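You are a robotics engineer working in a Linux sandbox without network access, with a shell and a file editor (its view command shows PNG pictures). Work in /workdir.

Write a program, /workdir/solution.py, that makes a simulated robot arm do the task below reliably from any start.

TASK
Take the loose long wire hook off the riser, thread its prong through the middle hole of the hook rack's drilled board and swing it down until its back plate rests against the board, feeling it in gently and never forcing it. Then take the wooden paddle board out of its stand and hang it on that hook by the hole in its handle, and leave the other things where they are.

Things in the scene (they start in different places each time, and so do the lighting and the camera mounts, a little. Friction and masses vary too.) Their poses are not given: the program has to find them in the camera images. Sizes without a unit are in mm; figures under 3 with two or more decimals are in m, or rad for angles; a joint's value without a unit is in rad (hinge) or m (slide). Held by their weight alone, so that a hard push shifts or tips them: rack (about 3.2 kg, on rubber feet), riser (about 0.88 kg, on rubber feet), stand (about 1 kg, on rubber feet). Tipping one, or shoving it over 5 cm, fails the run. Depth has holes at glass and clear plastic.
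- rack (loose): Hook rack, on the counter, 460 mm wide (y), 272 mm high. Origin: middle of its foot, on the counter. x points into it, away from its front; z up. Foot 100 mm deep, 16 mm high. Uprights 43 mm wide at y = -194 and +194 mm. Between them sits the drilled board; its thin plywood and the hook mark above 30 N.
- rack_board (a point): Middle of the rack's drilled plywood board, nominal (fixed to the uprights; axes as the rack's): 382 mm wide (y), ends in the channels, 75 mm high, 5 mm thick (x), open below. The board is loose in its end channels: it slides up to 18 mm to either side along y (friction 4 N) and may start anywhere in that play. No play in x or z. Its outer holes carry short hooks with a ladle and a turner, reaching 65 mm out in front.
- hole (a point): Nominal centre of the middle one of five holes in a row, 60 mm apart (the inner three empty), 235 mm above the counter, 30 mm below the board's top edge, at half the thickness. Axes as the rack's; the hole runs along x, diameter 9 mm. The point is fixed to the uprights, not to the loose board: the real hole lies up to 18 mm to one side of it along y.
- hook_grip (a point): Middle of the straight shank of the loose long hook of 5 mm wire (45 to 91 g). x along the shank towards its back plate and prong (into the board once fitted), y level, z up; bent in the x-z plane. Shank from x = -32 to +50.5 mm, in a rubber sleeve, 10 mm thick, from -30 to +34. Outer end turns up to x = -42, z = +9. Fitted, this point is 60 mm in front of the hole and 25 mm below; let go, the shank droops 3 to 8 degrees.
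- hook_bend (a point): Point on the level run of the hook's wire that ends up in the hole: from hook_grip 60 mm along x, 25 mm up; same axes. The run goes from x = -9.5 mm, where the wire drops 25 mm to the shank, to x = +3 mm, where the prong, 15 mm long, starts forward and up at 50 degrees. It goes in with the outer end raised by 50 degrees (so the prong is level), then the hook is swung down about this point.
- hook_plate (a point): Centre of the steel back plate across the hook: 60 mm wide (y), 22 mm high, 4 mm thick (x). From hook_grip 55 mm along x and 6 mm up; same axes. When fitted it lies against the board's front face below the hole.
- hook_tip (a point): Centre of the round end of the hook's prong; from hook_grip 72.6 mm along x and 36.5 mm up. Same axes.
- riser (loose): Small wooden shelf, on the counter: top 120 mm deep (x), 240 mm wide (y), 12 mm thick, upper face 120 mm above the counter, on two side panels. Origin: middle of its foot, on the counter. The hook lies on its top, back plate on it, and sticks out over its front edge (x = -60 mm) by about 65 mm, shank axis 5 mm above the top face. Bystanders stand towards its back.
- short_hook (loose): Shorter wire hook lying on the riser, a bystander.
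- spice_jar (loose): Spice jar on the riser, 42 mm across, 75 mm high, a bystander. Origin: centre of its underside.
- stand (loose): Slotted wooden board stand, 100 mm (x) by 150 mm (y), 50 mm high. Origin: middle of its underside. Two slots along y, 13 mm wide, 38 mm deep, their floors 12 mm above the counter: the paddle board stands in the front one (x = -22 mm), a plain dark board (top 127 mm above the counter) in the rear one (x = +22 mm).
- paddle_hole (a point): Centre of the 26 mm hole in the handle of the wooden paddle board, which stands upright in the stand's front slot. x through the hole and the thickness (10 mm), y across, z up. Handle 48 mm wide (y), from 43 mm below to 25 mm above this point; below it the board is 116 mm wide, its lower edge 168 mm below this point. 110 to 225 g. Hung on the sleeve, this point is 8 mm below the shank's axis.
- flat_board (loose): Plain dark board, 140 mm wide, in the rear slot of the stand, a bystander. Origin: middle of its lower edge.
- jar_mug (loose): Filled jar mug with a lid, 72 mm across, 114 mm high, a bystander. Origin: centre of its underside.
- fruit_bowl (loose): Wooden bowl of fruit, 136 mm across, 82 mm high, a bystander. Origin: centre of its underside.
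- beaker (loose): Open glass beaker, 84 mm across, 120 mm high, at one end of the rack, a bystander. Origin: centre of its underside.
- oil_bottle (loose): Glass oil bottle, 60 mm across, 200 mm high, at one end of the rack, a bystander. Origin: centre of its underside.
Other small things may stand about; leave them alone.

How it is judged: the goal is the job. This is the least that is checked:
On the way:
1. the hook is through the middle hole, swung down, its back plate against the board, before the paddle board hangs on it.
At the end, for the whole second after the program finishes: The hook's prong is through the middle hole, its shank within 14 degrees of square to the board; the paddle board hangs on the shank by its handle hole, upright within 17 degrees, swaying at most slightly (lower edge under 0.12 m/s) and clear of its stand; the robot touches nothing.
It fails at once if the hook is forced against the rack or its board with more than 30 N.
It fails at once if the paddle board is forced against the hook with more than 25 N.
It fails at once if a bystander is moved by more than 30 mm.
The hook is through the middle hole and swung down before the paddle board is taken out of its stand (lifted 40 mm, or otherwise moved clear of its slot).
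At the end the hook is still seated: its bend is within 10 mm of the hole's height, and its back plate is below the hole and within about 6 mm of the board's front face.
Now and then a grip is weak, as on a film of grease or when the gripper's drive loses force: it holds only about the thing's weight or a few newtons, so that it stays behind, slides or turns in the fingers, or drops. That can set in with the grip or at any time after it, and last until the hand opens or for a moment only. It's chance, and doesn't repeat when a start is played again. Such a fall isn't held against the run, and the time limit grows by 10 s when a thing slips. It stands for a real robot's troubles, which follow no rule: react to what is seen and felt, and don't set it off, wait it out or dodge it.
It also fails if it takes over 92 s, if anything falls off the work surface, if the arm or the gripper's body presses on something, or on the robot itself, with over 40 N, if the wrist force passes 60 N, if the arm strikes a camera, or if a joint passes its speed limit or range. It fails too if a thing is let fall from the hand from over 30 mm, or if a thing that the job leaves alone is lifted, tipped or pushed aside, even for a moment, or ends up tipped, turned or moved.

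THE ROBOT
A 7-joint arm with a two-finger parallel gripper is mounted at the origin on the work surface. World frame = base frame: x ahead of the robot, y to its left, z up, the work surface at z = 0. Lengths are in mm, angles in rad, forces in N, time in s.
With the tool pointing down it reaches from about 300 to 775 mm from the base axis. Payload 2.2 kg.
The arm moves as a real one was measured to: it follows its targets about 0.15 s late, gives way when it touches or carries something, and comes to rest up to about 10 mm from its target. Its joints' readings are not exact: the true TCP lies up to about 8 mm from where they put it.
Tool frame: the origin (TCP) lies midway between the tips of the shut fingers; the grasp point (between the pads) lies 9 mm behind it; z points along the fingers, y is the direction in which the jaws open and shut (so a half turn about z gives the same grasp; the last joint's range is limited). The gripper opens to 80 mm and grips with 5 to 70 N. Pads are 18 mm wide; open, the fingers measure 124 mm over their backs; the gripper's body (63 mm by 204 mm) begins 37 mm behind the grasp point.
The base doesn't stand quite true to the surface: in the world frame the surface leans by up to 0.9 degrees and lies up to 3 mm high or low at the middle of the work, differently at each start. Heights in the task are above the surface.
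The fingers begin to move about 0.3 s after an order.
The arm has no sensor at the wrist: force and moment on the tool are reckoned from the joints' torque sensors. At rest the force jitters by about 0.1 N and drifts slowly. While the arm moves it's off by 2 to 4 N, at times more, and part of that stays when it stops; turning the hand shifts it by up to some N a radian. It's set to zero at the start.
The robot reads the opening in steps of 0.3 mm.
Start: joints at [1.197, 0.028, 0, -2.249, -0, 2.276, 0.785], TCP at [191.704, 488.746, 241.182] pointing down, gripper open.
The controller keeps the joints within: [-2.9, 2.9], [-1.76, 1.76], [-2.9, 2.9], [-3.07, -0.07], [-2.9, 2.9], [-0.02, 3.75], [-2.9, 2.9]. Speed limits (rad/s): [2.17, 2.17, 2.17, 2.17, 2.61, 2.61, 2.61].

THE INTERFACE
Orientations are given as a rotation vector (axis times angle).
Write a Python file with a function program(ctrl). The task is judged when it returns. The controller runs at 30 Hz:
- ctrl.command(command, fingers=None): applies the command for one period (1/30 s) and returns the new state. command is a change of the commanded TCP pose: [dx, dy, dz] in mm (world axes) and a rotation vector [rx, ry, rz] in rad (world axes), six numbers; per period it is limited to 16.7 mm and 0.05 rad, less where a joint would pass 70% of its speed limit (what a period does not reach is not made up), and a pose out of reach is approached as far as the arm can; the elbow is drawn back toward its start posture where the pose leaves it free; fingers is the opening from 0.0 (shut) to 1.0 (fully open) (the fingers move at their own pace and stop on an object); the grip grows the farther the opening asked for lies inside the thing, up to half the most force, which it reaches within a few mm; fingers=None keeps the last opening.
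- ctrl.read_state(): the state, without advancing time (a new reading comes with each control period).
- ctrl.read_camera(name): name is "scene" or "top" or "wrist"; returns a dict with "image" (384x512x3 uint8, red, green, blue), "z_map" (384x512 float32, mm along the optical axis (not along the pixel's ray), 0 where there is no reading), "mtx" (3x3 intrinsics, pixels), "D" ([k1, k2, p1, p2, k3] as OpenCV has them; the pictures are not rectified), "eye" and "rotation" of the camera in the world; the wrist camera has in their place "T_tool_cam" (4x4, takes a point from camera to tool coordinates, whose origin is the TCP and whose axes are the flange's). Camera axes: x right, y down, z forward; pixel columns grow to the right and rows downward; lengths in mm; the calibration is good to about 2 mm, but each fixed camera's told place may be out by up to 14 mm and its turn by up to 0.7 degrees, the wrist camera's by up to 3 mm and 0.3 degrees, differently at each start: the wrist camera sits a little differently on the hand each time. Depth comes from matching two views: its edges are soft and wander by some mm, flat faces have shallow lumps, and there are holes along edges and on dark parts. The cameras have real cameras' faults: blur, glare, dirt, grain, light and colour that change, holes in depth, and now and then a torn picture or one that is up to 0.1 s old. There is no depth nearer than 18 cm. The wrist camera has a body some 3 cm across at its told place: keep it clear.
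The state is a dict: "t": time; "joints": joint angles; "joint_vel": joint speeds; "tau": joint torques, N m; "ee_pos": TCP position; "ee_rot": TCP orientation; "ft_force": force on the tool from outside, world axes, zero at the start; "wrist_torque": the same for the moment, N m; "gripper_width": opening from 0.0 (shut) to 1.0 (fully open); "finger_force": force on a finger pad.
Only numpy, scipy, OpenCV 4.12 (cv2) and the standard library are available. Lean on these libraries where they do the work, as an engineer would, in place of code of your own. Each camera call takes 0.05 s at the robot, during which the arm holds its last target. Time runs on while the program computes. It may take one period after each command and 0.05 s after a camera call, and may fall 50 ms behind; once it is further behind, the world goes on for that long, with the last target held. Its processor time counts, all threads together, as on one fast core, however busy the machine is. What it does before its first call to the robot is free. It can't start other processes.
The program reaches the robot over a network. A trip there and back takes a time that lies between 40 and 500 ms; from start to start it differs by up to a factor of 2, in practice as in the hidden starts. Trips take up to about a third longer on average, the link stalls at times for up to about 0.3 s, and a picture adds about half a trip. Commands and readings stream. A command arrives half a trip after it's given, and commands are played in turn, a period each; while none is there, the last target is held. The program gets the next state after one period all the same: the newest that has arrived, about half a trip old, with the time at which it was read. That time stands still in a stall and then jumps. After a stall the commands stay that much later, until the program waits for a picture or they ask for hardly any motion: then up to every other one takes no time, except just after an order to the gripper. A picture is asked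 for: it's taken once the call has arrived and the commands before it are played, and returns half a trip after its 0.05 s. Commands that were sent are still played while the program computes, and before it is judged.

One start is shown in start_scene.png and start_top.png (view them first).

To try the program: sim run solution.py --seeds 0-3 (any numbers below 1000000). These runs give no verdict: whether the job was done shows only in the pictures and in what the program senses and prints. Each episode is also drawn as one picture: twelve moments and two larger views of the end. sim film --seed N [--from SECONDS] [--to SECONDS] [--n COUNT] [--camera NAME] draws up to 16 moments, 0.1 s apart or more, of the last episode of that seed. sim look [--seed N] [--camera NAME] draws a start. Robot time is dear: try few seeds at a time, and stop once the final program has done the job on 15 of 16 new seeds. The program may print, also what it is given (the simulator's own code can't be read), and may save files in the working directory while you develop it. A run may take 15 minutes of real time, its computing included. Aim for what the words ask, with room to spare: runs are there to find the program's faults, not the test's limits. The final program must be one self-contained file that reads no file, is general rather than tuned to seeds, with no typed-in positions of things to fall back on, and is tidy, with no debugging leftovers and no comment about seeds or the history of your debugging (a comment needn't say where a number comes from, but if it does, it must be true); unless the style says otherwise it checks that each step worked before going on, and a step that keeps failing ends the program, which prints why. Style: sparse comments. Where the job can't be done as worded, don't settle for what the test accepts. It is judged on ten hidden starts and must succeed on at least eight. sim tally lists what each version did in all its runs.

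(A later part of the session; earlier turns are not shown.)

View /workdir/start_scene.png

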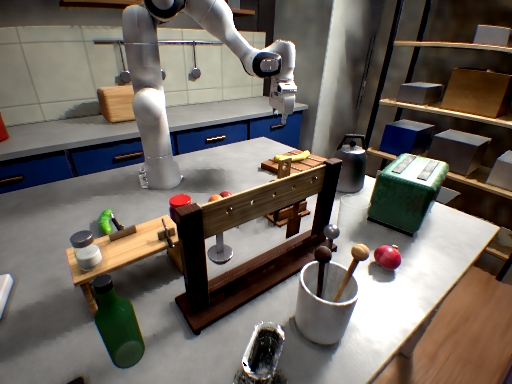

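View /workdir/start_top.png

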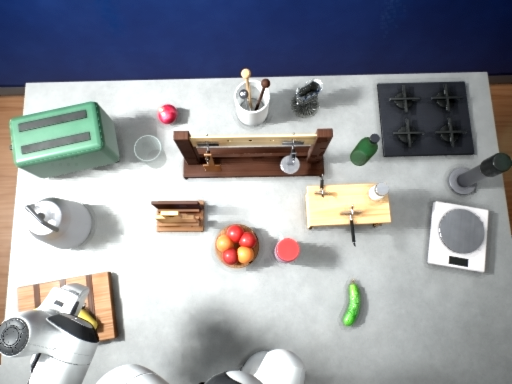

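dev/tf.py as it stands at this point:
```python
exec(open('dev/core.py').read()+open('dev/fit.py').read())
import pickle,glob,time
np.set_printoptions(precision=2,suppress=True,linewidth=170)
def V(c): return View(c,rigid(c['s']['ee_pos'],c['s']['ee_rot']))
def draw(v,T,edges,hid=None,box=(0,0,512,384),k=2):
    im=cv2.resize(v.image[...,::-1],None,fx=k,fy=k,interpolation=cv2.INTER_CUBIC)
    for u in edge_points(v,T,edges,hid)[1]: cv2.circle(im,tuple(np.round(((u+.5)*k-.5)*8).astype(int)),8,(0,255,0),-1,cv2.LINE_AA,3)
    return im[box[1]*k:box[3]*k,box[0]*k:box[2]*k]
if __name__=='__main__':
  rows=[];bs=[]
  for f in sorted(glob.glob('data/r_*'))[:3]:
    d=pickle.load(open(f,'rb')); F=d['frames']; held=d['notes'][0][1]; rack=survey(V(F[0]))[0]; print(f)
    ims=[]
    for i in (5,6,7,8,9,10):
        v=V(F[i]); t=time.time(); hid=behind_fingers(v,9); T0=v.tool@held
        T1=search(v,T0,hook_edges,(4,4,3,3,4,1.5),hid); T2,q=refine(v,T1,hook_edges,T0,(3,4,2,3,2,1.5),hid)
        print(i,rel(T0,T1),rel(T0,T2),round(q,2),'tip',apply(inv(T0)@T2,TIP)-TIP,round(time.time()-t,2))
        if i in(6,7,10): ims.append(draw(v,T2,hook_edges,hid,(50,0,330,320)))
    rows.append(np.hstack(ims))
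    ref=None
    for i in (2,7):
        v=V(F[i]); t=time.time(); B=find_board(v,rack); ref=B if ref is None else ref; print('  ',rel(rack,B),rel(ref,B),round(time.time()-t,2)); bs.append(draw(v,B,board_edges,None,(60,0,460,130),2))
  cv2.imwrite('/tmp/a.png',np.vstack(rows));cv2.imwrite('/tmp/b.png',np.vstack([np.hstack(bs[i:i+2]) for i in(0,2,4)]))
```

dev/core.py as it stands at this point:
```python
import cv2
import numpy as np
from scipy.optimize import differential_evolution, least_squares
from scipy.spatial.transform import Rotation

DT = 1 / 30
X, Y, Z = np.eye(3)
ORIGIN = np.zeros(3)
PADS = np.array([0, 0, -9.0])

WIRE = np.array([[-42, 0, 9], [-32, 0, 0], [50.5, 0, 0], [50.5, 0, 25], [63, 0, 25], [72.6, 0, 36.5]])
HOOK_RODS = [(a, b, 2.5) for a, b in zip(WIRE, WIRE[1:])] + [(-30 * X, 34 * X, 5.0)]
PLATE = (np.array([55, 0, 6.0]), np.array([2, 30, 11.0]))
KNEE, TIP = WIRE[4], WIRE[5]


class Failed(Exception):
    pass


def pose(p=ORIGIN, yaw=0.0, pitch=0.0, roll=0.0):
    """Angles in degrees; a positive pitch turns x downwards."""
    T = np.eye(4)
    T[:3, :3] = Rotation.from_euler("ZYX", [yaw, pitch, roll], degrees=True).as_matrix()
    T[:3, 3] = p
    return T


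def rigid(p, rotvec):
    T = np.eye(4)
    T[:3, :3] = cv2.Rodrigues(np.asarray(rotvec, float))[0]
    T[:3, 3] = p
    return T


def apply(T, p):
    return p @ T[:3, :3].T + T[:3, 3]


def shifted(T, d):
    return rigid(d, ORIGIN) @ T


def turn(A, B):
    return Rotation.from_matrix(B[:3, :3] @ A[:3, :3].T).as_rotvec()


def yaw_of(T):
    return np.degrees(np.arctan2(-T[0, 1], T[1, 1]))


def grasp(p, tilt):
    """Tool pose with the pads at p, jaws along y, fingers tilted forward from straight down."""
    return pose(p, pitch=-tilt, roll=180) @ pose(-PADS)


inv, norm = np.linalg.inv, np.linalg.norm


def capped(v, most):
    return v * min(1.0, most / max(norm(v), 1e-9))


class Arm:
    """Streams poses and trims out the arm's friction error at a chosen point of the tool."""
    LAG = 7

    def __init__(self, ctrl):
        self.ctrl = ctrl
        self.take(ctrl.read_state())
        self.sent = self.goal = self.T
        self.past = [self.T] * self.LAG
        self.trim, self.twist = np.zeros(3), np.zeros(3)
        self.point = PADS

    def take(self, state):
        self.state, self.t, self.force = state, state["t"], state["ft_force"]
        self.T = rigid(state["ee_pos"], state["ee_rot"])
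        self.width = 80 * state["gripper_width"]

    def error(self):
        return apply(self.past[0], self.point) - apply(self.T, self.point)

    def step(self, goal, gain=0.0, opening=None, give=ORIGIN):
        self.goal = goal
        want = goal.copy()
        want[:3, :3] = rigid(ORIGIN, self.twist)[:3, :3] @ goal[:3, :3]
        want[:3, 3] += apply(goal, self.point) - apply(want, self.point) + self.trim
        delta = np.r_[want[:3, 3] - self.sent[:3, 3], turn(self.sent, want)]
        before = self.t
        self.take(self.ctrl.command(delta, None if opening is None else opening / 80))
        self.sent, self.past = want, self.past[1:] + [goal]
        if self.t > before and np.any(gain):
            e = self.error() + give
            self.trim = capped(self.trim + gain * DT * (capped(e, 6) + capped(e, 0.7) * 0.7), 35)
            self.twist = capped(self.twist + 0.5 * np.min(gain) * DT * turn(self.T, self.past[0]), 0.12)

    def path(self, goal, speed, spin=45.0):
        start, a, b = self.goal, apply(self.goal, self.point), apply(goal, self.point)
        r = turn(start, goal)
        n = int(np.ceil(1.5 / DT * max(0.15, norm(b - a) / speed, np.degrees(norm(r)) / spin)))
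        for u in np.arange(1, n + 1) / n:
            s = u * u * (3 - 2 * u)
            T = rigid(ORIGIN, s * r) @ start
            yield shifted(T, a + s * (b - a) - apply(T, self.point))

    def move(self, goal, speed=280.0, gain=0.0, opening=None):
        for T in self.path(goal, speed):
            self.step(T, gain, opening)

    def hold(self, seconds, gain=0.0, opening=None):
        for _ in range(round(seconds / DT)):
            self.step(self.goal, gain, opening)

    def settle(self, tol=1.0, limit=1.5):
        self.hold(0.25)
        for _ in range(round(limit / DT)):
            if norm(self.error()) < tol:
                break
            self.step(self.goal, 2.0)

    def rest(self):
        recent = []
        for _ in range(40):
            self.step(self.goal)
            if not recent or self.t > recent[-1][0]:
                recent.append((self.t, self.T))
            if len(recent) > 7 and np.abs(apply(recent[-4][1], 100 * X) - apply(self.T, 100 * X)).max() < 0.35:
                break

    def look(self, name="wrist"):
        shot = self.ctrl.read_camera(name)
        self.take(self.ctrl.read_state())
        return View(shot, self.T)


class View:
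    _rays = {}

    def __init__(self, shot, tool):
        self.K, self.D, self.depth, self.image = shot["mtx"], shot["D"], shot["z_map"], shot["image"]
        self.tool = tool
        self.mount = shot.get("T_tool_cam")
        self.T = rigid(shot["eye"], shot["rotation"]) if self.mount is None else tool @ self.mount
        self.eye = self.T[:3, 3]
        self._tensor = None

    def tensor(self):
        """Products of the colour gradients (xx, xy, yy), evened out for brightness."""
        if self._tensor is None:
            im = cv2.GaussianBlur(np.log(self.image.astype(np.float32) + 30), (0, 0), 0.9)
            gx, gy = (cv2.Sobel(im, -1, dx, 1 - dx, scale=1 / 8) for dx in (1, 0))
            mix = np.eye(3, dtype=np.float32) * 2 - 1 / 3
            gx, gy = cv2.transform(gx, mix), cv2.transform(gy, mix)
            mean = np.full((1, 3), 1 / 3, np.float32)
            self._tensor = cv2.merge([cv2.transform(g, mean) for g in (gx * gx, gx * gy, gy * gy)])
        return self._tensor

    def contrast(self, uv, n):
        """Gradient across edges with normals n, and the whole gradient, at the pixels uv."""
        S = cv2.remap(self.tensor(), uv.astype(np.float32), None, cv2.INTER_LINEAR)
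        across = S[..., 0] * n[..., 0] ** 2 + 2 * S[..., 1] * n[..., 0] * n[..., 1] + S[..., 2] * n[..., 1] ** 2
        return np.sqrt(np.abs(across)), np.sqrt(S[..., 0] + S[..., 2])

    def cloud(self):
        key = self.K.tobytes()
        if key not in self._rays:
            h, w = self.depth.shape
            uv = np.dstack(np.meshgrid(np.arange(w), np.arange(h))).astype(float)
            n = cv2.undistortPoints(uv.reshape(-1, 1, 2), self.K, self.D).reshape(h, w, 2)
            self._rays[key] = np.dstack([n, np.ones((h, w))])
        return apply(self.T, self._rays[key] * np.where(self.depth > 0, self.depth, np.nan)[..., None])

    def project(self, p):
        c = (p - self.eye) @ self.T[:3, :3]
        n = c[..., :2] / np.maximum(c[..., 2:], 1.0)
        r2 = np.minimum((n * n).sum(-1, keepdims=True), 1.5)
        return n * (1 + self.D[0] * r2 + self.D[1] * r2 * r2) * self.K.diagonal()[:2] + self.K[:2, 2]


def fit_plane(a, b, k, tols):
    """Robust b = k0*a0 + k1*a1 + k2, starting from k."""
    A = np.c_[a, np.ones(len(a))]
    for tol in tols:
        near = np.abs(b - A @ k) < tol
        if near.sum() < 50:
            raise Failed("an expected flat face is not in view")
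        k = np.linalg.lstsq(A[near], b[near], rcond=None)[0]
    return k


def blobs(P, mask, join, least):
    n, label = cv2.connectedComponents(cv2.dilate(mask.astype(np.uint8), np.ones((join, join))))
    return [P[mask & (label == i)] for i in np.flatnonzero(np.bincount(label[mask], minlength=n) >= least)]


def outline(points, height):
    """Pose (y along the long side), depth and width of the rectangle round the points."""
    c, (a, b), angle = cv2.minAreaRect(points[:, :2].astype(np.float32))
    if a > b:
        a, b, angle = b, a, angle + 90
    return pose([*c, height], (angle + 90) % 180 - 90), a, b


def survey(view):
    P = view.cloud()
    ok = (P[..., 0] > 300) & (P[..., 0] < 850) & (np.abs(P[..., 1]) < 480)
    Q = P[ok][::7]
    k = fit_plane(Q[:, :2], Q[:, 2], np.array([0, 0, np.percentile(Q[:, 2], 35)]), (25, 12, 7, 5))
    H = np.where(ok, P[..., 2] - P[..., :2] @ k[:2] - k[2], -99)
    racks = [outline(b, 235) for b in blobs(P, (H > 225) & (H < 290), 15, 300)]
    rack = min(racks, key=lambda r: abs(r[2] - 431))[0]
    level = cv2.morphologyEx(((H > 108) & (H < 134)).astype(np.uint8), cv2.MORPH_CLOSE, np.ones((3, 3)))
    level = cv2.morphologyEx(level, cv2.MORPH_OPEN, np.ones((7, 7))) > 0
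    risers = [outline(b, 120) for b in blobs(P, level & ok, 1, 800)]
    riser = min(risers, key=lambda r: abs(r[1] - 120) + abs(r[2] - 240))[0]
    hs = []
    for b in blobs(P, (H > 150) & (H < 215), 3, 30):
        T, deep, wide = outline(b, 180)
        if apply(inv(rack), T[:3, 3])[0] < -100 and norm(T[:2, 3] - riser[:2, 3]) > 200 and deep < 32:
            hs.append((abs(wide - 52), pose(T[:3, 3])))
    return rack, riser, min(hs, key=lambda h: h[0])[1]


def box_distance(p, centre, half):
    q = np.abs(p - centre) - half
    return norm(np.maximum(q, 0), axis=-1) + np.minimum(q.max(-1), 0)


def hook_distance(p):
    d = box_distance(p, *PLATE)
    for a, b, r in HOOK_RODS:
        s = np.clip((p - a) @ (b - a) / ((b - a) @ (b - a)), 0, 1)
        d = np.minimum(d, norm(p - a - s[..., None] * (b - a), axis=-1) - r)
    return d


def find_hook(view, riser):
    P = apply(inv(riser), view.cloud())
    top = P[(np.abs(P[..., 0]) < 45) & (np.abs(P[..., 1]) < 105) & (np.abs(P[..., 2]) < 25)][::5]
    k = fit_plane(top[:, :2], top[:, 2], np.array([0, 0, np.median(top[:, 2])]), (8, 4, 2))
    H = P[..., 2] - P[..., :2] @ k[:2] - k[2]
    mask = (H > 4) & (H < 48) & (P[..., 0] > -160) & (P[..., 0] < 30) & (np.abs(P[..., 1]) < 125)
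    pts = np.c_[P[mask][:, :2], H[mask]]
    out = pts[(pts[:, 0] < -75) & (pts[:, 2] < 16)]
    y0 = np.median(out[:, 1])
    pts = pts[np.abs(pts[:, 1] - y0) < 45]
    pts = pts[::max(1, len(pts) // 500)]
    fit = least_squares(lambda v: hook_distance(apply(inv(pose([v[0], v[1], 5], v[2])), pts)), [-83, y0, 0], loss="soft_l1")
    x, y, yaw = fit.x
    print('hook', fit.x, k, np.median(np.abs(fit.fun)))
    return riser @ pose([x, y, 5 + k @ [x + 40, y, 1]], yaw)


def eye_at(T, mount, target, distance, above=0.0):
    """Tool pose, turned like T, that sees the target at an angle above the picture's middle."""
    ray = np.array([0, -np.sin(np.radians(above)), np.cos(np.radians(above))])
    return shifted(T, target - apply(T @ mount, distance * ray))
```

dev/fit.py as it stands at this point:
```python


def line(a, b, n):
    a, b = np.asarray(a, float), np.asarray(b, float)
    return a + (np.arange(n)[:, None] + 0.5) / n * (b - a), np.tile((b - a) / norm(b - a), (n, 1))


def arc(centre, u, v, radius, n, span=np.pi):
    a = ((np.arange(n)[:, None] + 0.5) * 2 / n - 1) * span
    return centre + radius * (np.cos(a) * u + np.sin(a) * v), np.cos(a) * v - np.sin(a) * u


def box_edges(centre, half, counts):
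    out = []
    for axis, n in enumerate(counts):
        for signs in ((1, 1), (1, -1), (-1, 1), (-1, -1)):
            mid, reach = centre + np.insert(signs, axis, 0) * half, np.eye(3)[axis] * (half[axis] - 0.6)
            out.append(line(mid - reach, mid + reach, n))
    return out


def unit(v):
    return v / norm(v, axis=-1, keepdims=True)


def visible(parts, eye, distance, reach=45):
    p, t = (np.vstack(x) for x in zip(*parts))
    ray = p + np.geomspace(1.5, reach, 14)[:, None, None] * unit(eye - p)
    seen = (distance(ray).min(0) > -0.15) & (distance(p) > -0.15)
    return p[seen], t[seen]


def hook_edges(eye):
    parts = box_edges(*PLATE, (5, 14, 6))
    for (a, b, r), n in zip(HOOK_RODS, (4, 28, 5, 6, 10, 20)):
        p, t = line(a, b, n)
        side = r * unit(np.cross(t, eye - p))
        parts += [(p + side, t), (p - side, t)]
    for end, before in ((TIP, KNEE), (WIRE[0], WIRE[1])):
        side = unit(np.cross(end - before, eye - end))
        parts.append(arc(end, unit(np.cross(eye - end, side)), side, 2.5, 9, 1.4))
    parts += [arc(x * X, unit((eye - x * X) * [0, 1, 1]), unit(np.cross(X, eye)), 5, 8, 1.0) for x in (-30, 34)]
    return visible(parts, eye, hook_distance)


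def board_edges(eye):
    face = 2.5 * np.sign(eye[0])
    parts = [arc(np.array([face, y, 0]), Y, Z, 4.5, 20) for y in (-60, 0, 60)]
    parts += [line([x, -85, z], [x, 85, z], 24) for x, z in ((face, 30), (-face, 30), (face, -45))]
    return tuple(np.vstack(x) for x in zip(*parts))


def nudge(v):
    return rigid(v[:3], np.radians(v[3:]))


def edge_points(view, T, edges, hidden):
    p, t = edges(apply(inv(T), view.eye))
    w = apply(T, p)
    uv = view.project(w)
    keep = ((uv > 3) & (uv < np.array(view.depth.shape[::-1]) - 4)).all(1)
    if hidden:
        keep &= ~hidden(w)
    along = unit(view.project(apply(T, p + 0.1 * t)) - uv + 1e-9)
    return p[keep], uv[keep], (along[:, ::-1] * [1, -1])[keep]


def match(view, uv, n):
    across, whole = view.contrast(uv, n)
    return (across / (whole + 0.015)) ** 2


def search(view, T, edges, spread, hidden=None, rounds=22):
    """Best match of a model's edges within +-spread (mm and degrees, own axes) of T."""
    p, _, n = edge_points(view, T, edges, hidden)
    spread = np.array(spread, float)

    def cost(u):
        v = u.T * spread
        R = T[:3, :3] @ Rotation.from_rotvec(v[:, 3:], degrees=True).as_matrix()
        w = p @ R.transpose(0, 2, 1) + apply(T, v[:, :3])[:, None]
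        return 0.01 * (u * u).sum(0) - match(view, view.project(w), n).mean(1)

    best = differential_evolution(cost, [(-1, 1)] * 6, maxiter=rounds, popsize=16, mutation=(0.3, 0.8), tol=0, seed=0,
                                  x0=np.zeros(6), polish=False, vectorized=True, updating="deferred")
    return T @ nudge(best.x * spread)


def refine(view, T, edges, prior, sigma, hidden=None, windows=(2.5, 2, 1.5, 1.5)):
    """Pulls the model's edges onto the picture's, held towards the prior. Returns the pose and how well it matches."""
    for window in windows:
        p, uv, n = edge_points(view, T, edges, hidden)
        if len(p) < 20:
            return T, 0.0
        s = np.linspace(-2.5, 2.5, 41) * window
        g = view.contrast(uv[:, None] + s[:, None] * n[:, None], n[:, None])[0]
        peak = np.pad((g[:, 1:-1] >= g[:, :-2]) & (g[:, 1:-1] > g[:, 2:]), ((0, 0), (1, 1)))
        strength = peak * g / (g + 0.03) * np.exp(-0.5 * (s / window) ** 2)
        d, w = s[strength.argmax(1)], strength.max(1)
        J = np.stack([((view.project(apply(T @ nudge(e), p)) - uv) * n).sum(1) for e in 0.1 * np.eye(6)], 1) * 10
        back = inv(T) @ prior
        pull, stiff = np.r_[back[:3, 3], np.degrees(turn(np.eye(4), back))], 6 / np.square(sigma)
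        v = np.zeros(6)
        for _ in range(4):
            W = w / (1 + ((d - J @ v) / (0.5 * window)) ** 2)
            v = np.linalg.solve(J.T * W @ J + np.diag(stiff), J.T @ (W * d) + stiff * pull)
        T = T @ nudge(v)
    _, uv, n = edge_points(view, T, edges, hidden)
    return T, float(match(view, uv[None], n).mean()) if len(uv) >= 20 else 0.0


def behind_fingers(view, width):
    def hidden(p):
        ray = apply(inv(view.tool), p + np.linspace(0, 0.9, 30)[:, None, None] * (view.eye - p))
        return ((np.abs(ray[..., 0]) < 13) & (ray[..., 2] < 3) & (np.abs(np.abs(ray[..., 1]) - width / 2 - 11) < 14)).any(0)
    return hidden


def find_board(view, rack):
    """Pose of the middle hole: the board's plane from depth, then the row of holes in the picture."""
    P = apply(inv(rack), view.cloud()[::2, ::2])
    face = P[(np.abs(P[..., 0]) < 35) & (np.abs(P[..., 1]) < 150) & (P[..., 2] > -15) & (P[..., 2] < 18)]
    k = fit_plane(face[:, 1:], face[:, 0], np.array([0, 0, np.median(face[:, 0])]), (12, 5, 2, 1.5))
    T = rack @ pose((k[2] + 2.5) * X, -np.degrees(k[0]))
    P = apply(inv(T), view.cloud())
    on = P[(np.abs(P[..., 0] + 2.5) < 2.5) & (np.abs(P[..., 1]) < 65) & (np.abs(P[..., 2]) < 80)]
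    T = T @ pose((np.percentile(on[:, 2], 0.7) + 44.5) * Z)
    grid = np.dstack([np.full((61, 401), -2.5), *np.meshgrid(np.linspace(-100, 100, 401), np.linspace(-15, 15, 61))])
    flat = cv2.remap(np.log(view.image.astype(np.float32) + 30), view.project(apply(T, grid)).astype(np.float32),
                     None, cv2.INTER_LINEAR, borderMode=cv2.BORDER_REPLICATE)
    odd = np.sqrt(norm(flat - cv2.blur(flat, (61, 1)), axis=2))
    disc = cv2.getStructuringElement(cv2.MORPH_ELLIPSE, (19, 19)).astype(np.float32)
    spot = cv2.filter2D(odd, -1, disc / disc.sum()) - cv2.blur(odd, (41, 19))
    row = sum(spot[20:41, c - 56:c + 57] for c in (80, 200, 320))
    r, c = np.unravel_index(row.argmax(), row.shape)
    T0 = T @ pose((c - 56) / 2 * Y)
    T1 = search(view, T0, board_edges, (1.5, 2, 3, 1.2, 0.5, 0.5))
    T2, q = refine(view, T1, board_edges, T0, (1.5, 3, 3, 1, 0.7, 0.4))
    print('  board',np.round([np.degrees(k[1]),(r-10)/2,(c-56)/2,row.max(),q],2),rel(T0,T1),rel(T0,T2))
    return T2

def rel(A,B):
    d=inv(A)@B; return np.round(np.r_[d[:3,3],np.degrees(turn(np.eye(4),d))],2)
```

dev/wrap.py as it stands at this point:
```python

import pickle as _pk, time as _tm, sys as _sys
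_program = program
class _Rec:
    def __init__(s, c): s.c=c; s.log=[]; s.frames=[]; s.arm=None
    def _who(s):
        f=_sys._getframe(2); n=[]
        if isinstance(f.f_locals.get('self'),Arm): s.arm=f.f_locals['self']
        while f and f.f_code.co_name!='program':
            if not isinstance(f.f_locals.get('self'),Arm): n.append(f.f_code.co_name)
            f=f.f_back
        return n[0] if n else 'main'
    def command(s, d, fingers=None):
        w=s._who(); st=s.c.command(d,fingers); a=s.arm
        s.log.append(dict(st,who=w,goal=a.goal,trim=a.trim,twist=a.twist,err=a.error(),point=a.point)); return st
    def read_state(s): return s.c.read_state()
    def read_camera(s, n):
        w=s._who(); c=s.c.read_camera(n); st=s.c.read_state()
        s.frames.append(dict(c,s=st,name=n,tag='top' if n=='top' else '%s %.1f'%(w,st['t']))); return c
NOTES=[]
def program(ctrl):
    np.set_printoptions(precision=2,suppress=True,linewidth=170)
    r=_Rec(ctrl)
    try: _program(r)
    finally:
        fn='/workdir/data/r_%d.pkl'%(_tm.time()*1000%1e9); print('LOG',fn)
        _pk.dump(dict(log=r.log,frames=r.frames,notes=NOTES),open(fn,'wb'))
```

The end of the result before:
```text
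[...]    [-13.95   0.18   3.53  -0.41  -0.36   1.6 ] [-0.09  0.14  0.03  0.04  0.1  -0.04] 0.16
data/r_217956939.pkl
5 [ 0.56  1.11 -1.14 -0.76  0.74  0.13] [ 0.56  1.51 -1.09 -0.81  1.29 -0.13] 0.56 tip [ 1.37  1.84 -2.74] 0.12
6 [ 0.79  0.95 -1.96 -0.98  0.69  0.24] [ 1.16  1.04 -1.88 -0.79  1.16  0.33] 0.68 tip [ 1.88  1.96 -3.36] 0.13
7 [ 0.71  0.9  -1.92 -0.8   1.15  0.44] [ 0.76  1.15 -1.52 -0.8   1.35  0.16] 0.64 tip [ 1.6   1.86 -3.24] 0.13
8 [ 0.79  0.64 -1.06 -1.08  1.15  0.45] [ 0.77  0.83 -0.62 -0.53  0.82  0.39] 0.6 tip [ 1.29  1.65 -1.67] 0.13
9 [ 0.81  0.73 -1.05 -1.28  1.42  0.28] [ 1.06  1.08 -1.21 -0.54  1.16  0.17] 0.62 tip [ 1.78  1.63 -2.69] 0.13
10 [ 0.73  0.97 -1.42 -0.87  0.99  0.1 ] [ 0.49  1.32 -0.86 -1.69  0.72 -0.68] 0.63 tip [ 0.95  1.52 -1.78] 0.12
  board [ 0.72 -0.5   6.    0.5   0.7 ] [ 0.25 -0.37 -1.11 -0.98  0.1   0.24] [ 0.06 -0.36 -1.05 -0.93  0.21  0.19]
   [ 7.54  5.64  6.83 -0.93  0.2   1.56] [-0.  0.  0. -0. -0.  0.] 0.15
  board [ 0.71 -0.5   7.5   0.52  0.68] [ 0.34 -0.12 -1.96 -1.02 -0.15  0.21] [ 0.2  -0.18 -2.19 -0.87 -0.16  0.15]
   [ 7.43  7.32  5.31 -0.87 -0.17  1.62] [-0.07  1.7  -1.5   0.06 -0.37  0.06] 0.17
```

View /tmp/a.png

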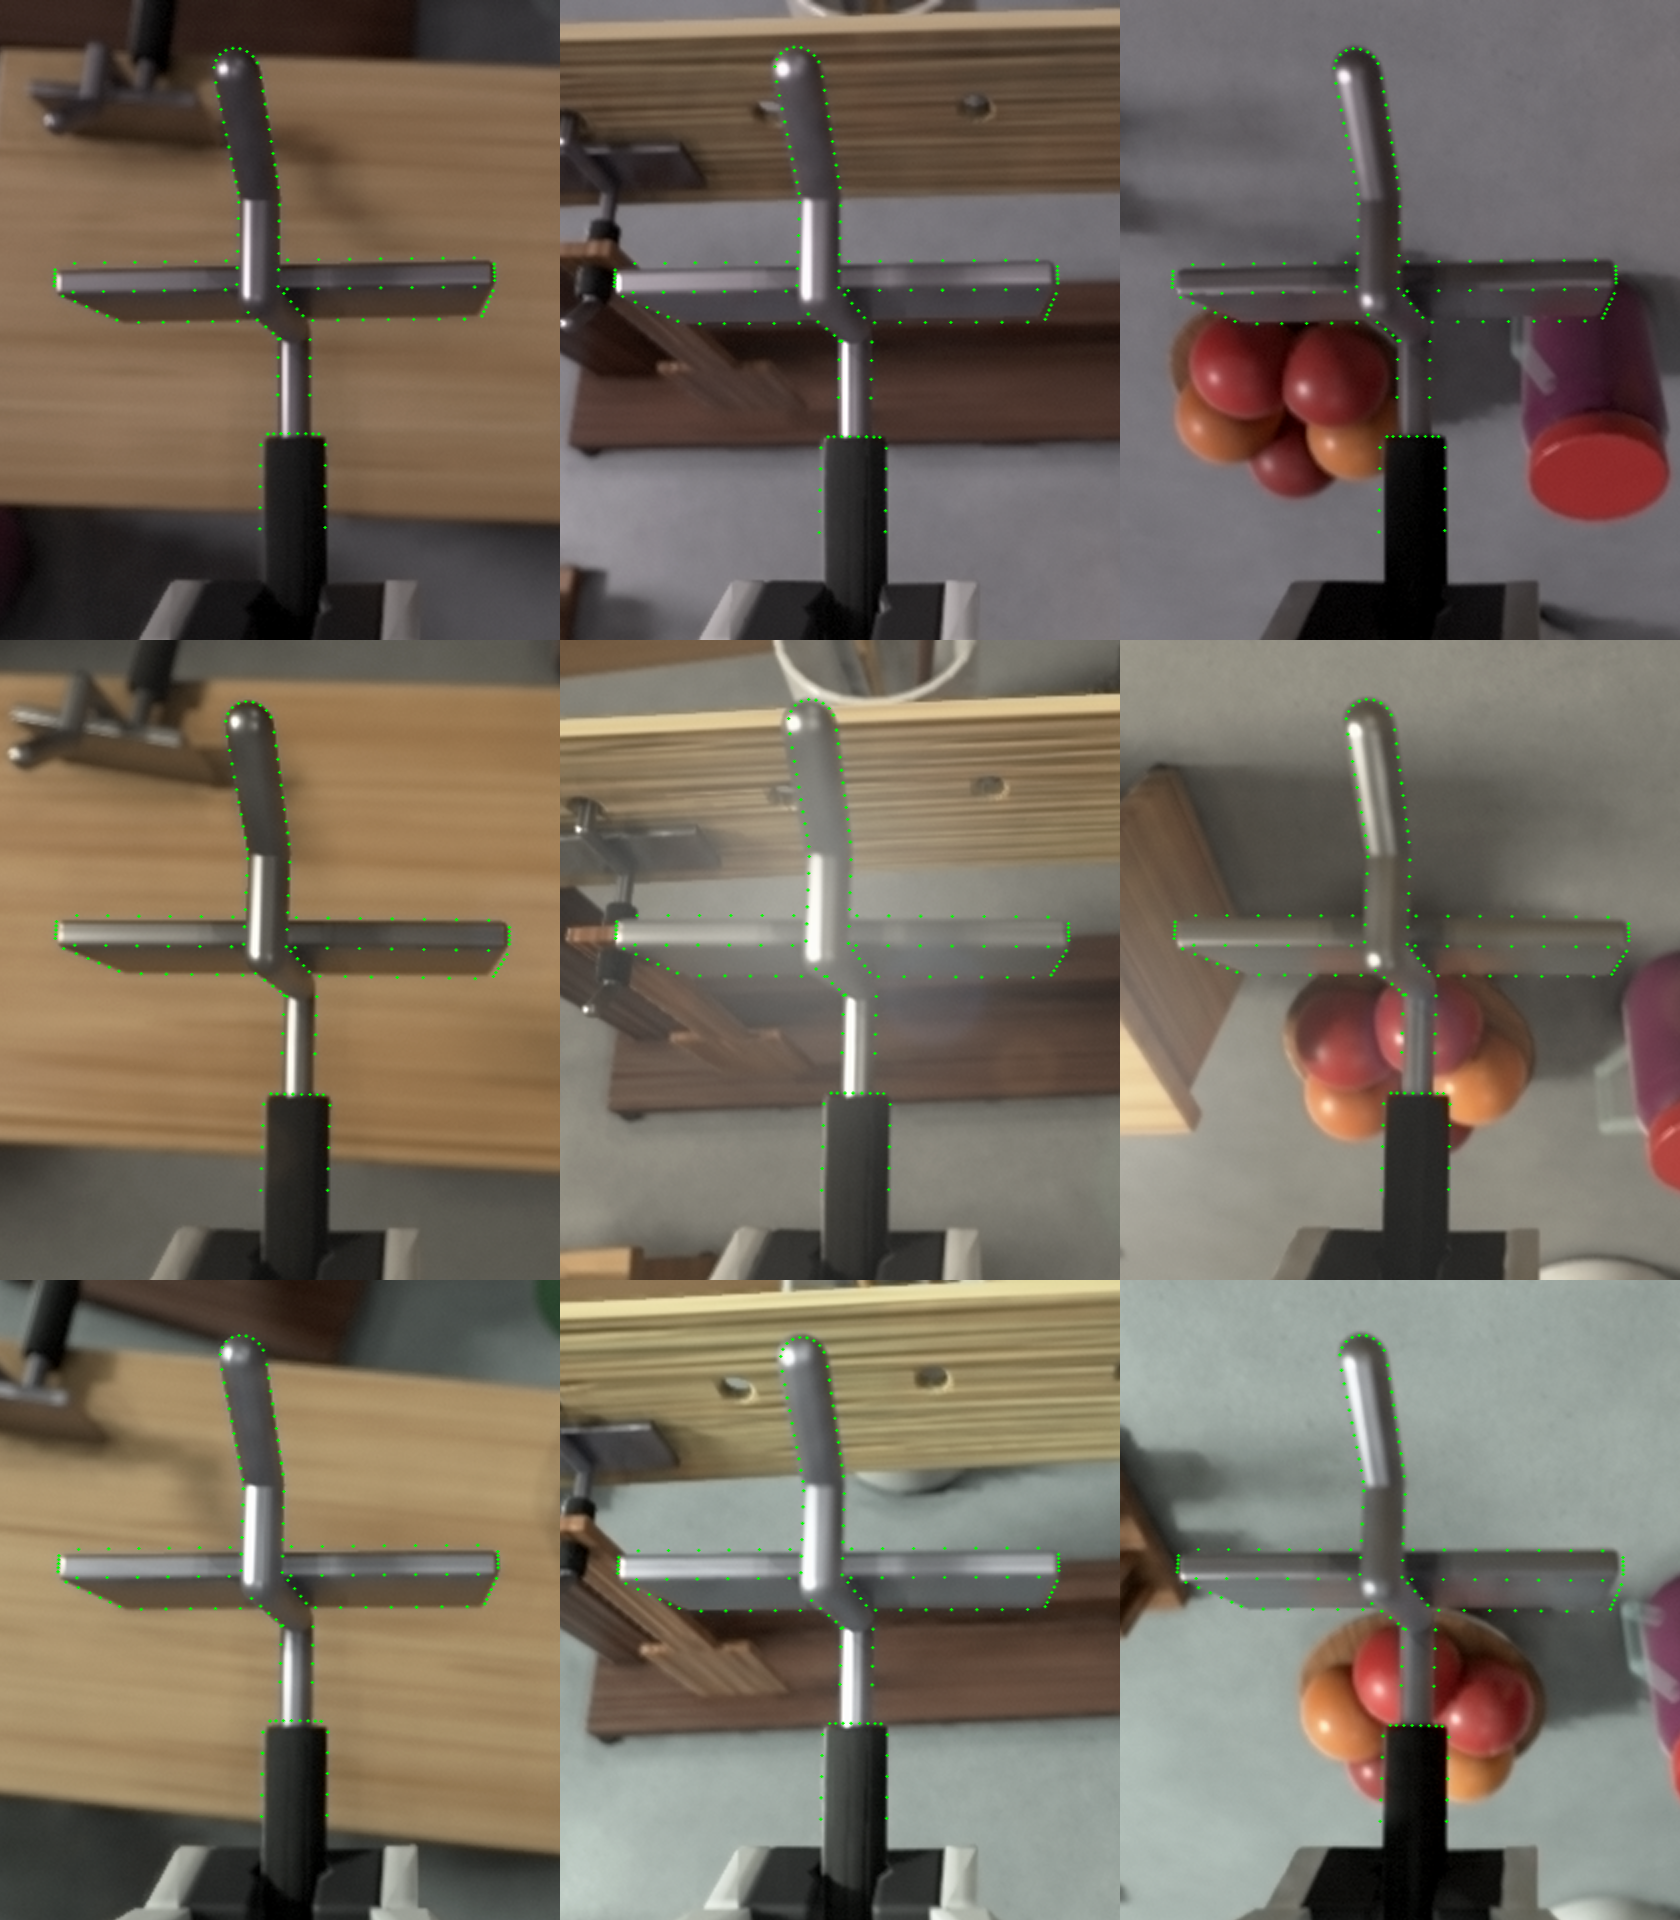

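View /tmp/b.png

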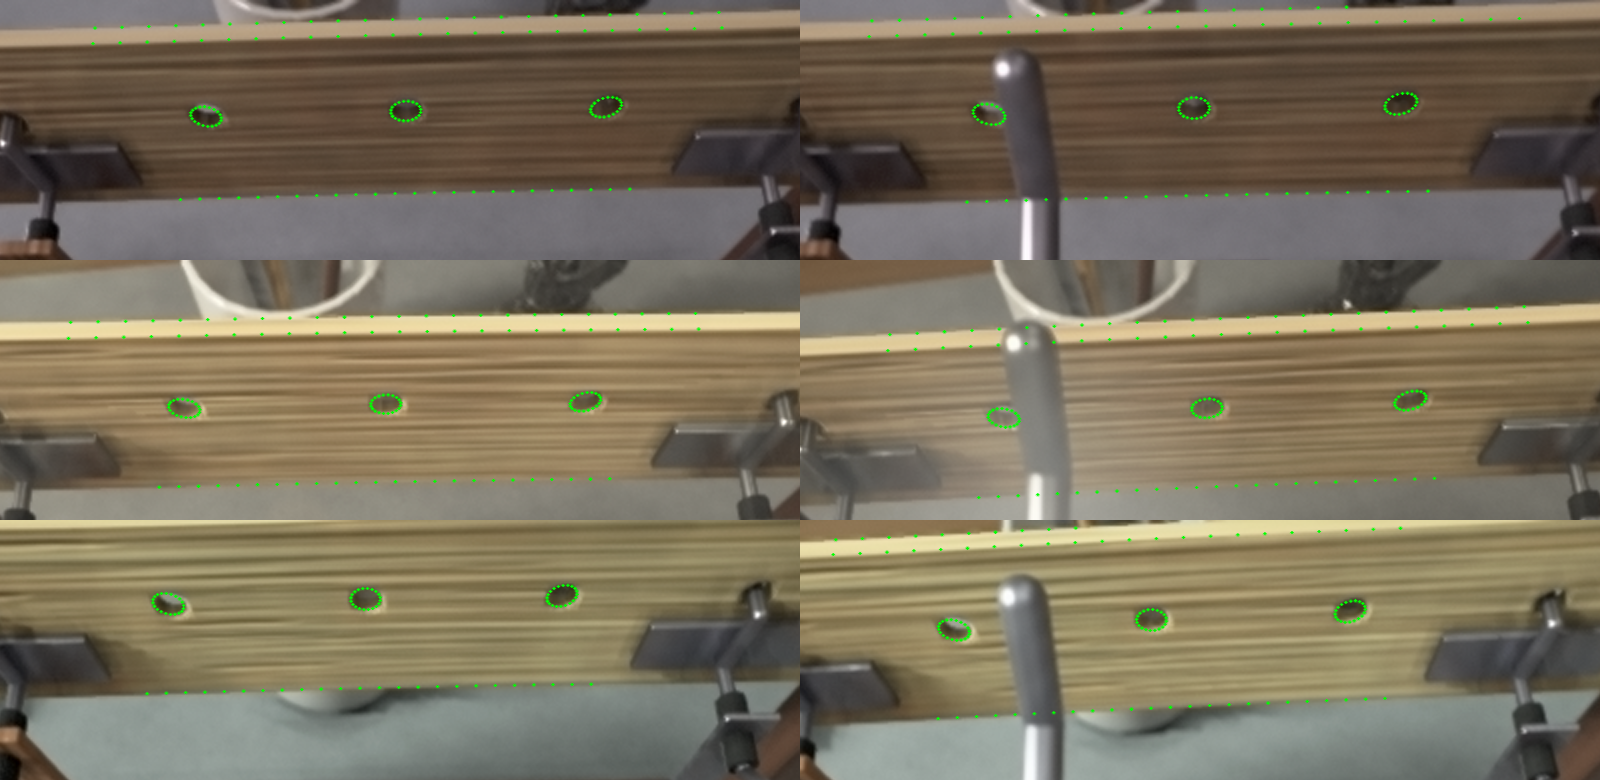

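```bash
cd /workdir; python3 - <<'E'
s=open('dev/core.py').read()
a=s.index("    def path(self"); b=s.index("    def hold(self")
s=s[:a]+'''    def haste(self, goal):
        """Share of the joint speed allowance that stepping to goal would take."""
        T, columns = np.eye(4), []
        for (a, d, twist), q in zip(LINKS, self.state["joints"]):
            T = T @ rigid(a * X, twist * X) @ rigid(d * Z, q * Z)
            columns.append(np.r_[np.cross(T[:3, 2], self.T[:3, 3] - T[:3, 3]), T[:3, 2]])
        delta = np.r_[goal[:3, 3] - self.goal[:3, 3], turn(self.goal, goal)]
        return np.abs(np.linalg.lstsq(np.transpose(columns), delta, rcond=None)[0]).max() / (JOINT_SPEED * DT)

    def path(self, goal, speed, spin=50.0):
        start, a, b = self.goal, apply(self.goal, self.point), apply(goal, self.point)
        r = turn(start, goal)
        stride = DT / 1.5 / max(0.15, norm(b - a) / speed, np.degrees(norm(r)) / spin)

        def at(u):
            s = u * u * (3 - 2 * u)
            T = rigid(ORIGIN, s * r) @ start
            return shifted(T, a + s * (b - a) - apply(T, self.point))

        u = 0.0
        while u < 1:
            u = min(1.0, u + stride / np.clip(self.haste(at(min(1.0, u + stride))), 1, 5))
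            yield at(u)

    def move(self, goal, speed=300.0, gain=0.0, opening=None):
        for T in self.path(goal, speed):
            self.step(T, gain, opening)

'''+s[b:]
s=s.replace("PADS = np","""LINKS = [(0, 333, 0), (0, 0, -np.pi / 2), (0, 316, np.pi / 2), (82.5, 0, np.pi / 2),
         (-82.5, 384, -np.pi / 2), (0, 0, np.pi / 2), (88, 0, np.pi / 2)]
JOINT_SPEED = 1.05
PADS = np""")
s=s.replace("capped(e, 6)","capped(e, 8)")
s=s.replace("    print('hook', fit.x, k, np.median(np.abs(fit.fun)))\n","")
open('dev/core.py','w').write(s)
s=open('dev/fit.py').read()
s=s.replace("box_edges(*PLATE, (5, 14, 6))","box_edges(PLATE[0], PLATE[1] - 0.3, (5, 14, 6))").replace("> -0.15","> -0.4")
s=s.replace("    print('  board',","    #print('  board',")
s+='''

HANDLE = (np.array([0, 0, -12.0]), np.array([5, 24, 37.0]))
BLADE = (np.array([0, 0, -105.5]), np.array([5, 58, 62.5]))


def paddle_distance(p):
    return np.maximum(np.minimum(box_distance(p, *HANDLE), box_distance(p, *BLADE)), 13 - norm(p[..., 1:], axis=-1))


def paddle_edges(eye):
    parts = [arc(x * X, Y, Z, 13, 24) for x in (-5, 5)]
    for x in (-5, 5):
        rim = [(x, y, z) for y, z in ((-24, 25), (24, 25), (24, -43), (58, -43), (58, -168), (-58, -168), (-58, -43), (-24, -43))]
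        parts += [line(a, b, 10) for a, b in zip(rim, rim[1:] + rim[:1])]
    parts += [line((-5, y, z), (5, y, z), 5) for y, z in ((-24, 25), (24, 25), (-58, -43), (58, -43))]
    return visible(parts, eye, paddle_distance, 150)


def find_paddle(view, guess):
    P = apply(inv(guess), view.cloud())
    near = (np.abs(P[..., 0]) < 45) & (np.abs(P[..., 1]) < 90)
    handle = max(blobs(P, near & (P[..., 2] > -25) & (P[..., 2] < 45), 3, 100), key=len)
    T = guess @ outline(handle, np.percentile(handle[:, 2], 97) - 25)[0]
    P = apply(inv(T), view.cloud())
    pts = P[(np.abs(P[..., 0]) < 18) & (np.abs(P[..., 1]) < 70) & (P[..., 2] > -105) & (P[..., 2] < 35)]
    pts = pts[::max(1, len(pts) // 800)]
    fit = least_squares(lambda v: np.r_[paddle_distance(apply(inv(nudge(v)), pts)), v[3]], np.zeros(6), loss="soft_l1", max_nfev=20)
    T0 = T @ nudge(fit.x)
    hidden = lambda p: apply(inv(T0), p)[:, 2] < -110
    T, q = refine(view, T0, paddle_edges, T0, (1, 2, 2, 1, 0.7, 0.7), hidden)
    print('paddle', fit.x, np.median(np.abs(fit.fun)), rel(T0, T), q, rel(guess,T)); NOTES.append(('paddle',view,T))
    return T
'''
open('dev/fit.py','w').write(s)
E
cat > dev/t3.py <<'E'

RAISE = 48.0
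def track_hook(view, arm, held, spread=(4,4,3,3,4,1.5)):
    hid=behind_fingers(view,arm.width); T0=view.tool@held
    T,q=refine(view,search(view,T0,hook_edges,spread,hid),hook_edges,T0,(3,4,2,3,2,1.5),hid)
    print('%.1f hook'%arm.t,rel(T0,T),round(q,2),'tip',apply(inv(T0)@T,TIP)-TIP); NOTES.append(('hook',view,T))
    return inv(view.tool)@T

def felt(arm, zero, slack=1.5):
    f=arm.force-zero
    return f-np.clip(f,-slack,slack)

def program(ctrl):
    arm=Arm(ctrl); rack,riser,pad=survey(arm.look('top')); mount=arm.look().mount
    arm.move(shifted(arm.goal,[30,-20,70]))
    arm.move(eye_at(riser@grasp(ORIGIN,15),mount,apply(riser,-60*X),255),400); arm.rest()
    hook=find_hook(arm.look(),riser)
    G=hook@grasp(3*X,22)
    arm.move(shifted(G,30*Z),opening=40); arm.settle(2); arm.move(G,50,2.0); arm.settle(0.8); print('%.1f'%arm.t,arm.error(),arm.state['joints'],arm.trim)
    arm.hold(0.8,opening=0); print(arm.width,arm.state['finger_force'])
    held=inv(arm.T)@hook
    arm.move(shifted(G,40*Z),100); arm.hold(.2); held=track_hook(arm.look(),arm,held)
    arm.move(shifted(G,150*Z))
    arm.move(eye_at(rack@grasp(ORIGIN,35),mount,apply(rack,17*Y),235,20)); arm.rest(); v=arm.look()
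    hole=find_board(v,rack); print('board',rel(rack,hole)); NOTES.append(('board',v,hole))
    held=track_hook(v,arm,held)
    arm.point=apply(held,TIP)
    at=lambda p,phi,pt: hole@pose(p,pitch=phi)@pose(-pt)@inv(held)
    arm.move(at(-45*X,RAISE,TIP)); arm.settle(2)
    held=track_hook(arm.look(),arm,held); arm.point=apply(held,TIP)
    for x in np.arange(-45,-11,0.7): arm.step(at(x*X,RAISE,TIP),2.0)
    arm.hold(.25,2.0); v=arm.look()
    B,q=refine(v,search(v,hole,board_edges,(3,3,3,.3,.3,.3)),board_edges,hole,(2,2,2,.5,.3,.5)); print('back',rel(hole,B),q); NOTES.append(('board',v,B))
    zero=arm.force.copy()
    for x in np.arange(-11,12,0.27):
        arm.step(at(x*X,RAISE,TIP),1.5,give=felt(arm,zero)/1.5)
        if (arm.force-zero)@hole[:3,0]<-6: break
    arm.hold(.3)
    tip=apply(inv(hole)@arm.T@held,TIP); print('%.1f in'%arm.t,x,tip,arm.force-zero); NOTES.append(('hook',arm.look(),arm.T@held))
    if tip[0]<5: return
    if PROBE:
        g=arm.goal
        g=shifted(g,-5*hole[:3,0]); arm.move(g,10,2.0)
        for ax in (2,):
          for sg in (1,-1):
            z=arm.force.copy()
            for i in range(90):
                arm.step(shifted(g,sg*i*0.15*hole[:3,ax]),1.0)
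                if (arm.force-z)@hole[:3,ax]*sg<-4: break
            print('probe',ax,sg,i,apply(inv(hole)@arm.T@held,TIP),arm.force-z)
            arm.move(g,10,2.0); arm.settle(.5)
        held=track_hook(arm.look(),arm,held)
    arm.point=apply(held,KNEE)
    for s in np.linspace(0,1,105):
        u=s*s*(3-2*s)
        arm.step(at(np.array([-2+4.5*u,0,-0.5]),RAISE-(RAISE+2)*u,KNEE),1.5,give=felt(arm,zero,3)/1.5)
    arm.hold(.3,1.0); print('%.1f swung'%arm.t,rel(hole,arm.T@held@pose(KNEE)),arm.force-zero)
    zero=arm.force.copy(); g=arm.goal
    for i in range(45):
        arm.step(shifted(g,0.25*i*hole[:3,0]),1.0)
        if (arm.force-zero)@hole[:3,0]<-3: break
    print('seat',i,rel(hole,arm.T@held@pose(KNEE)),arm.force-zero)
    arm.move(shifted(g,0.25*max(0,i-10)*hole[:3,0]),20)
    held=track_hook(arm.look(),arm,held)
    arm.hold(.7,opening=45); arm.point=PADS
    arm.move(arm.goal@pose([-12,0,-45]),120); arm.rest()
    v=arm.look(); seated=hole@pose([3.5,0,-1],pitch=-5)@pose(-KNEE)
    hook=v.tool@track_hook(v,arm,inv(v.tool)@seated); print('seated',rel(hole,hook@pose(KNEE)))
    arm.move(shifted(arm.goal,[-60,0,50]),opening=74)
    arm.move(eye_at(pad@grasp(ORIGIN,25),mount,apply(pad,-10*Z),240,15)); arm.rest()
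    paddle=find_paddle(arm.look(),pad)
    G=pose(paddle[:3,3],yaw_of(paddle))@grasp(ORIGIN,15)
    arm.move(shifted(G,45*Z)); arm.settle(2); arm.move(G,60,2.0); arm.settle(1); print('%.1f'%arm.t,arm.error(),arm.state['joints'],arm.trim)
    arm.hold(.8,opening=0); print(arm.width,arm.state['finger_force'])
    held=inv(arm.T)@paddle
    def trk(held):
        view=arm.look(); hid=behind_fingers(view,arm.width); T0=view.tool@held
        T,q=refine(view,search(view,T0,paddle_edges,(3,4,4,2,4,2),hid),paddle_edges,T0,(2,4,2,2,3,2),hid)
        print('%.1f pad'%arm.t,rel(T0,T),round(q,2)); NOTES.append(('paddle',view,T)); return inv(view.tool)@T
    arm.move(shifted(G,50*paddle[:3,2]),60,1.0)
    arm.move(shifted(arm.goal,100*Z)); arm.hold(.2); held=trk(held)
    arm.point=held[:3,3]
    at=lambda x,z: pose(apply(hook,np.array([x,0,z])),yaw_of(hook))@inv(held)
    arm.move(shifted(at(-70,5),130*Z)); arm.move(at(-70,5),150); arm.settle(1.5); held=trk(held); arm.point=held[:3,3]
    zero=arm.force.copy()
    for x in np.arange(-70,5,0.8):
        arm.step(at(x,np.interp(x,[-40,-22],[4,0])),1.5,give=felt(arm,zero,2.5)/1.5)
        if norm(arm.force-zero)>8: print('blocked',x); return
    held=trk(held)
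    arm.move(at(5,-7.5),15,1.5); arm.hold(.3,1.5); print('%.1f down'%arm.t,rel(hook,arm.T@held),arm.force-zero)
    arm.hold(.8,opening=76); arm.move(arm.goal@pose(-60*Z),100); arm.rest(); arm.look()
PROBE=True
E
cat > dev/wrap2.py <<'E'
E
python3 - <<'E'
s=open('/workdir/dev/wrap.py').read()
s=s.replace("notes=NOTES)","notes=[(n[0],dict(image=n[1].image,z_map=n[1].depth,mtx=n[1].K,D=n[1].D,T_tool_cam=n[1].mount),n[1].tool,n[2]) for n in NOTES])")
open('/workdir/dev/wrap.py','w').write(s)
E
cat > dev/notes.py <<'E'
import sys,pickle,os
exec(open('solution.py').read() if os.path.exists('solution.py') else open('dev/core.py').read()+open('dev/fit.py').read())
ims=[]
N=pickle.load(open(sys.argv[1],'rb'))['notes']
if len(sys.argv)>3: N=eval('N[%s]'%sys.argv[3])
for kind,c,tool,T in N:
    v=View(c,tool); im=v.image[...,::-1].copy()
    for u in edge_points(v,T,globals()[kind+'_edges'],None)[1]: cv2.circle(im,tuple(np.round(u*8).astype(int)),6,(0,255,0),-1,cv2.LINE_AA,3)
    ims.append(im)
W=4 if len(ims)>9 else 3
while len(ims)%W: ims.append(ims[0]*0)
cv2.imwrite(sys.argv[2],np.vstack([np.hstack(ims[i:i+W]) for i in range(0,len(ims),W)]))
E
cat dev/core.py dev/fit.py dev/t3.py dev/wrap.py > dev/x.py; sim run dev/x.py --seeds 2-4
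```

```text
seed 2: ran (60.33 s, 0.81 s of it while the program computed)
  peaks (forces smoothed over 0.04 s; joint_speed as a share of its limit): {'wrist_N': 8.22, 'joint_speed': 0.55}
  printed:
    6.8 [ 0.11  0.73 -0.07] [ 0.69  0.18 -0.15 -2.5  -0.94  2.92  2.26] [ 2.6   4.59 -0.43]
    9.203478260869565 34.83288103714585
    8.5 hook [-1.33  0.33 -1.02 -0.02 -0.12  0.57] 0.64 tip [-1.41  1.06 -0.87]
    board [-13.23  -0.6    4.31  -0.18  -0.38   1.55]
    11.4 hook [-0.12 -0.16  0.74  0.6   0.47  0.2 ] 0.59 tip [ 0.18 -0.28  0.14]
    14.4 hook [ 0.06 -0.41 -0.27 -0.62 -0.25  0.23] 0.58 tip [-0.1   0.28  0.05]
    back [-1.07 -0.36  3.    0.01  0.04  0.02] 0.0
    19.7 in 11.949999999999964 [12.   -0.94  0.2 ] [-2.54 -1.88  0.79]
    probe 2 1 53 [7.42 0.09 3.68] [ 2.49 -2.17 -4.04]
    probe 2 -1 50 [ 6.8  -0.57 -2.97] [-1.03 -2.16  4.01]
    30.2 hook [-2.33 -0.98 -0.4   0.48  1.33 -0.16] 0.27 tip [-1.5  -1.48 -2.1 ]
    34.1 swung [-2.77 -0.2   2.59 -0.81 -5.76  0.2 ] [-1.73 -0.36 -1.78]
    seat 19 [-2.6  -0.45  1.67 -0.57 -5.77 -0.14] [-3.13 -0.62 -0.25]
    35.4 hook [ 2.24  0.78 -0.22  0.85  0.82  0.41] 0.43 tip [ 2.75  0.77 -1.26]
    37.5 hook [-4.25  1.07 -0.98 -0.09 -0.07  0.33] 0.45 tip [-4.29  1.55 -0.89]
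    seated [-0.68  1.47 -2.27 -0.1  -5.07  0.32]
    paddle [-8.58  0.17 -0.66 -0.33  0.14  0.96] 0.41080681541152764 [-0.27 -0.1  -0.33  0.12 -0.09  0.  ] 0.5732414523096154 [-14.85  -3.02  -1.79  -0.2    0.06  -0.24]
    45.1 [ 0.18 -0.7  -0.47] [-0.38  0.16 -0.16 -2.36  0.4   2.71 -0.09] [ 5.8  -5.73 -0.96]
    51.81217391304348 0.0
    48.1 pad [-0.26  0.73 -0.37 -0.29  0.15  0.14] 0.53
    52.1 pad [ 0.98 -1.44 -1.48  0.43  0.14 -0.3 ] 0.49
    55.4 pad [-0.96  0.61 -0.33  0.91  0.46  0.11] 0.49
    56.5 down [ 3.02 -0.2  -7.23  0.43  6.06  0.36] [-1.99 -0.79 -1.18]
    LOG /workdir/data/r_218417861.pkl
seed 3: ran (23.02 s, 0.46 s of it while the program computed)
  peaks (forces smoothed over 0.04 s; joint_speed as a share of its limit): {'wrist_N': 6.56, 'joint_speed': 0.69}
  printed:
    9.3 [-2.49  2.24  2.32] [-0.41  0.16 -0.09 -2.54  1.1   2.87 -0.89] [ -2.14  -0.3  -10.32]
    9.203478260869565 34.88399259746075
    11.1 hook [ 4.47  0.34 -0.03 -0.34 -0.26  1.18] 0.69 tip [4.28 2.05 0.3 ]
    board [-3.6  -1.48  6.26 -0.42 -0.8   1.12]
    14.0 hook [-0.24 -0.42  0.9   0.15  0.5   0.19] 0.64 tip [ 0.08 -0.28  0.26]
    17.5 hook [ 0.11  0.11 -0.51 -0.29 -0.39 -0.06] 0.64 tip [-0.14  0.21 -0.01]
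    back [-0.65  1.28  1.22 -0.24  0.   -0.3 ] 0.0
    21.6 in 2.229999999999979 [-4.41  0.11 -0.14] [-6.85  0.49  1.02]
    LOG /workdir/data/r_218288969.pkl
seed 4: ran (23.37 s, 0.41 s of it while the program computed)
  peaks (forces smoothed over 0.04 s; joint_speed as a share of its limit): {'wrist_N': 6.35, 'joint_speed': 0.7}
  printed:
    9.6 [-1.29  1.41  2.44] [-0.5   0.18 -0.08 -2.48  0.96  2.78 -0.92] [-2.35 -2.65 -1.43]
    9.203478260869565 34.94990363717079
    11.3 hook [ 3.14  0.76  0.43 -0.53  0.69  1.04] 0.71 tip [ 3.56  2.42 -0.45]
    board [ 7.23  7.99  6.48 -0.95 -0.18  1.69]
    14.6 hook [-0.33 -0.32  0.97  0.19  0.81  0.22] 0.66 tip [ 0.17 -0.17 -0.05]
    18.1 hook [ 0.17 -0.24 -0.33 -0.29 -0.6   0.11] 0.66 tip [-0.22  0.08  0.43]
    back [-1.43 -1.56  1.21 -0.12 -0.   -0.29] 0.0
    21.9 in 0.6099999999999817 [-5.84  0.06  0.01] [-7.12  0.63  2.9 ]
    LOG /workdir/data/r_218293939.pkl
seed 2 drawn, picture: /workdir/pics/film_14_2.png
seed 3 drawn, picture: /workdir/pics/film_14_3.png
seed 4 drawn, picture: /workdir/pics/film_14_4.png
3 run
```

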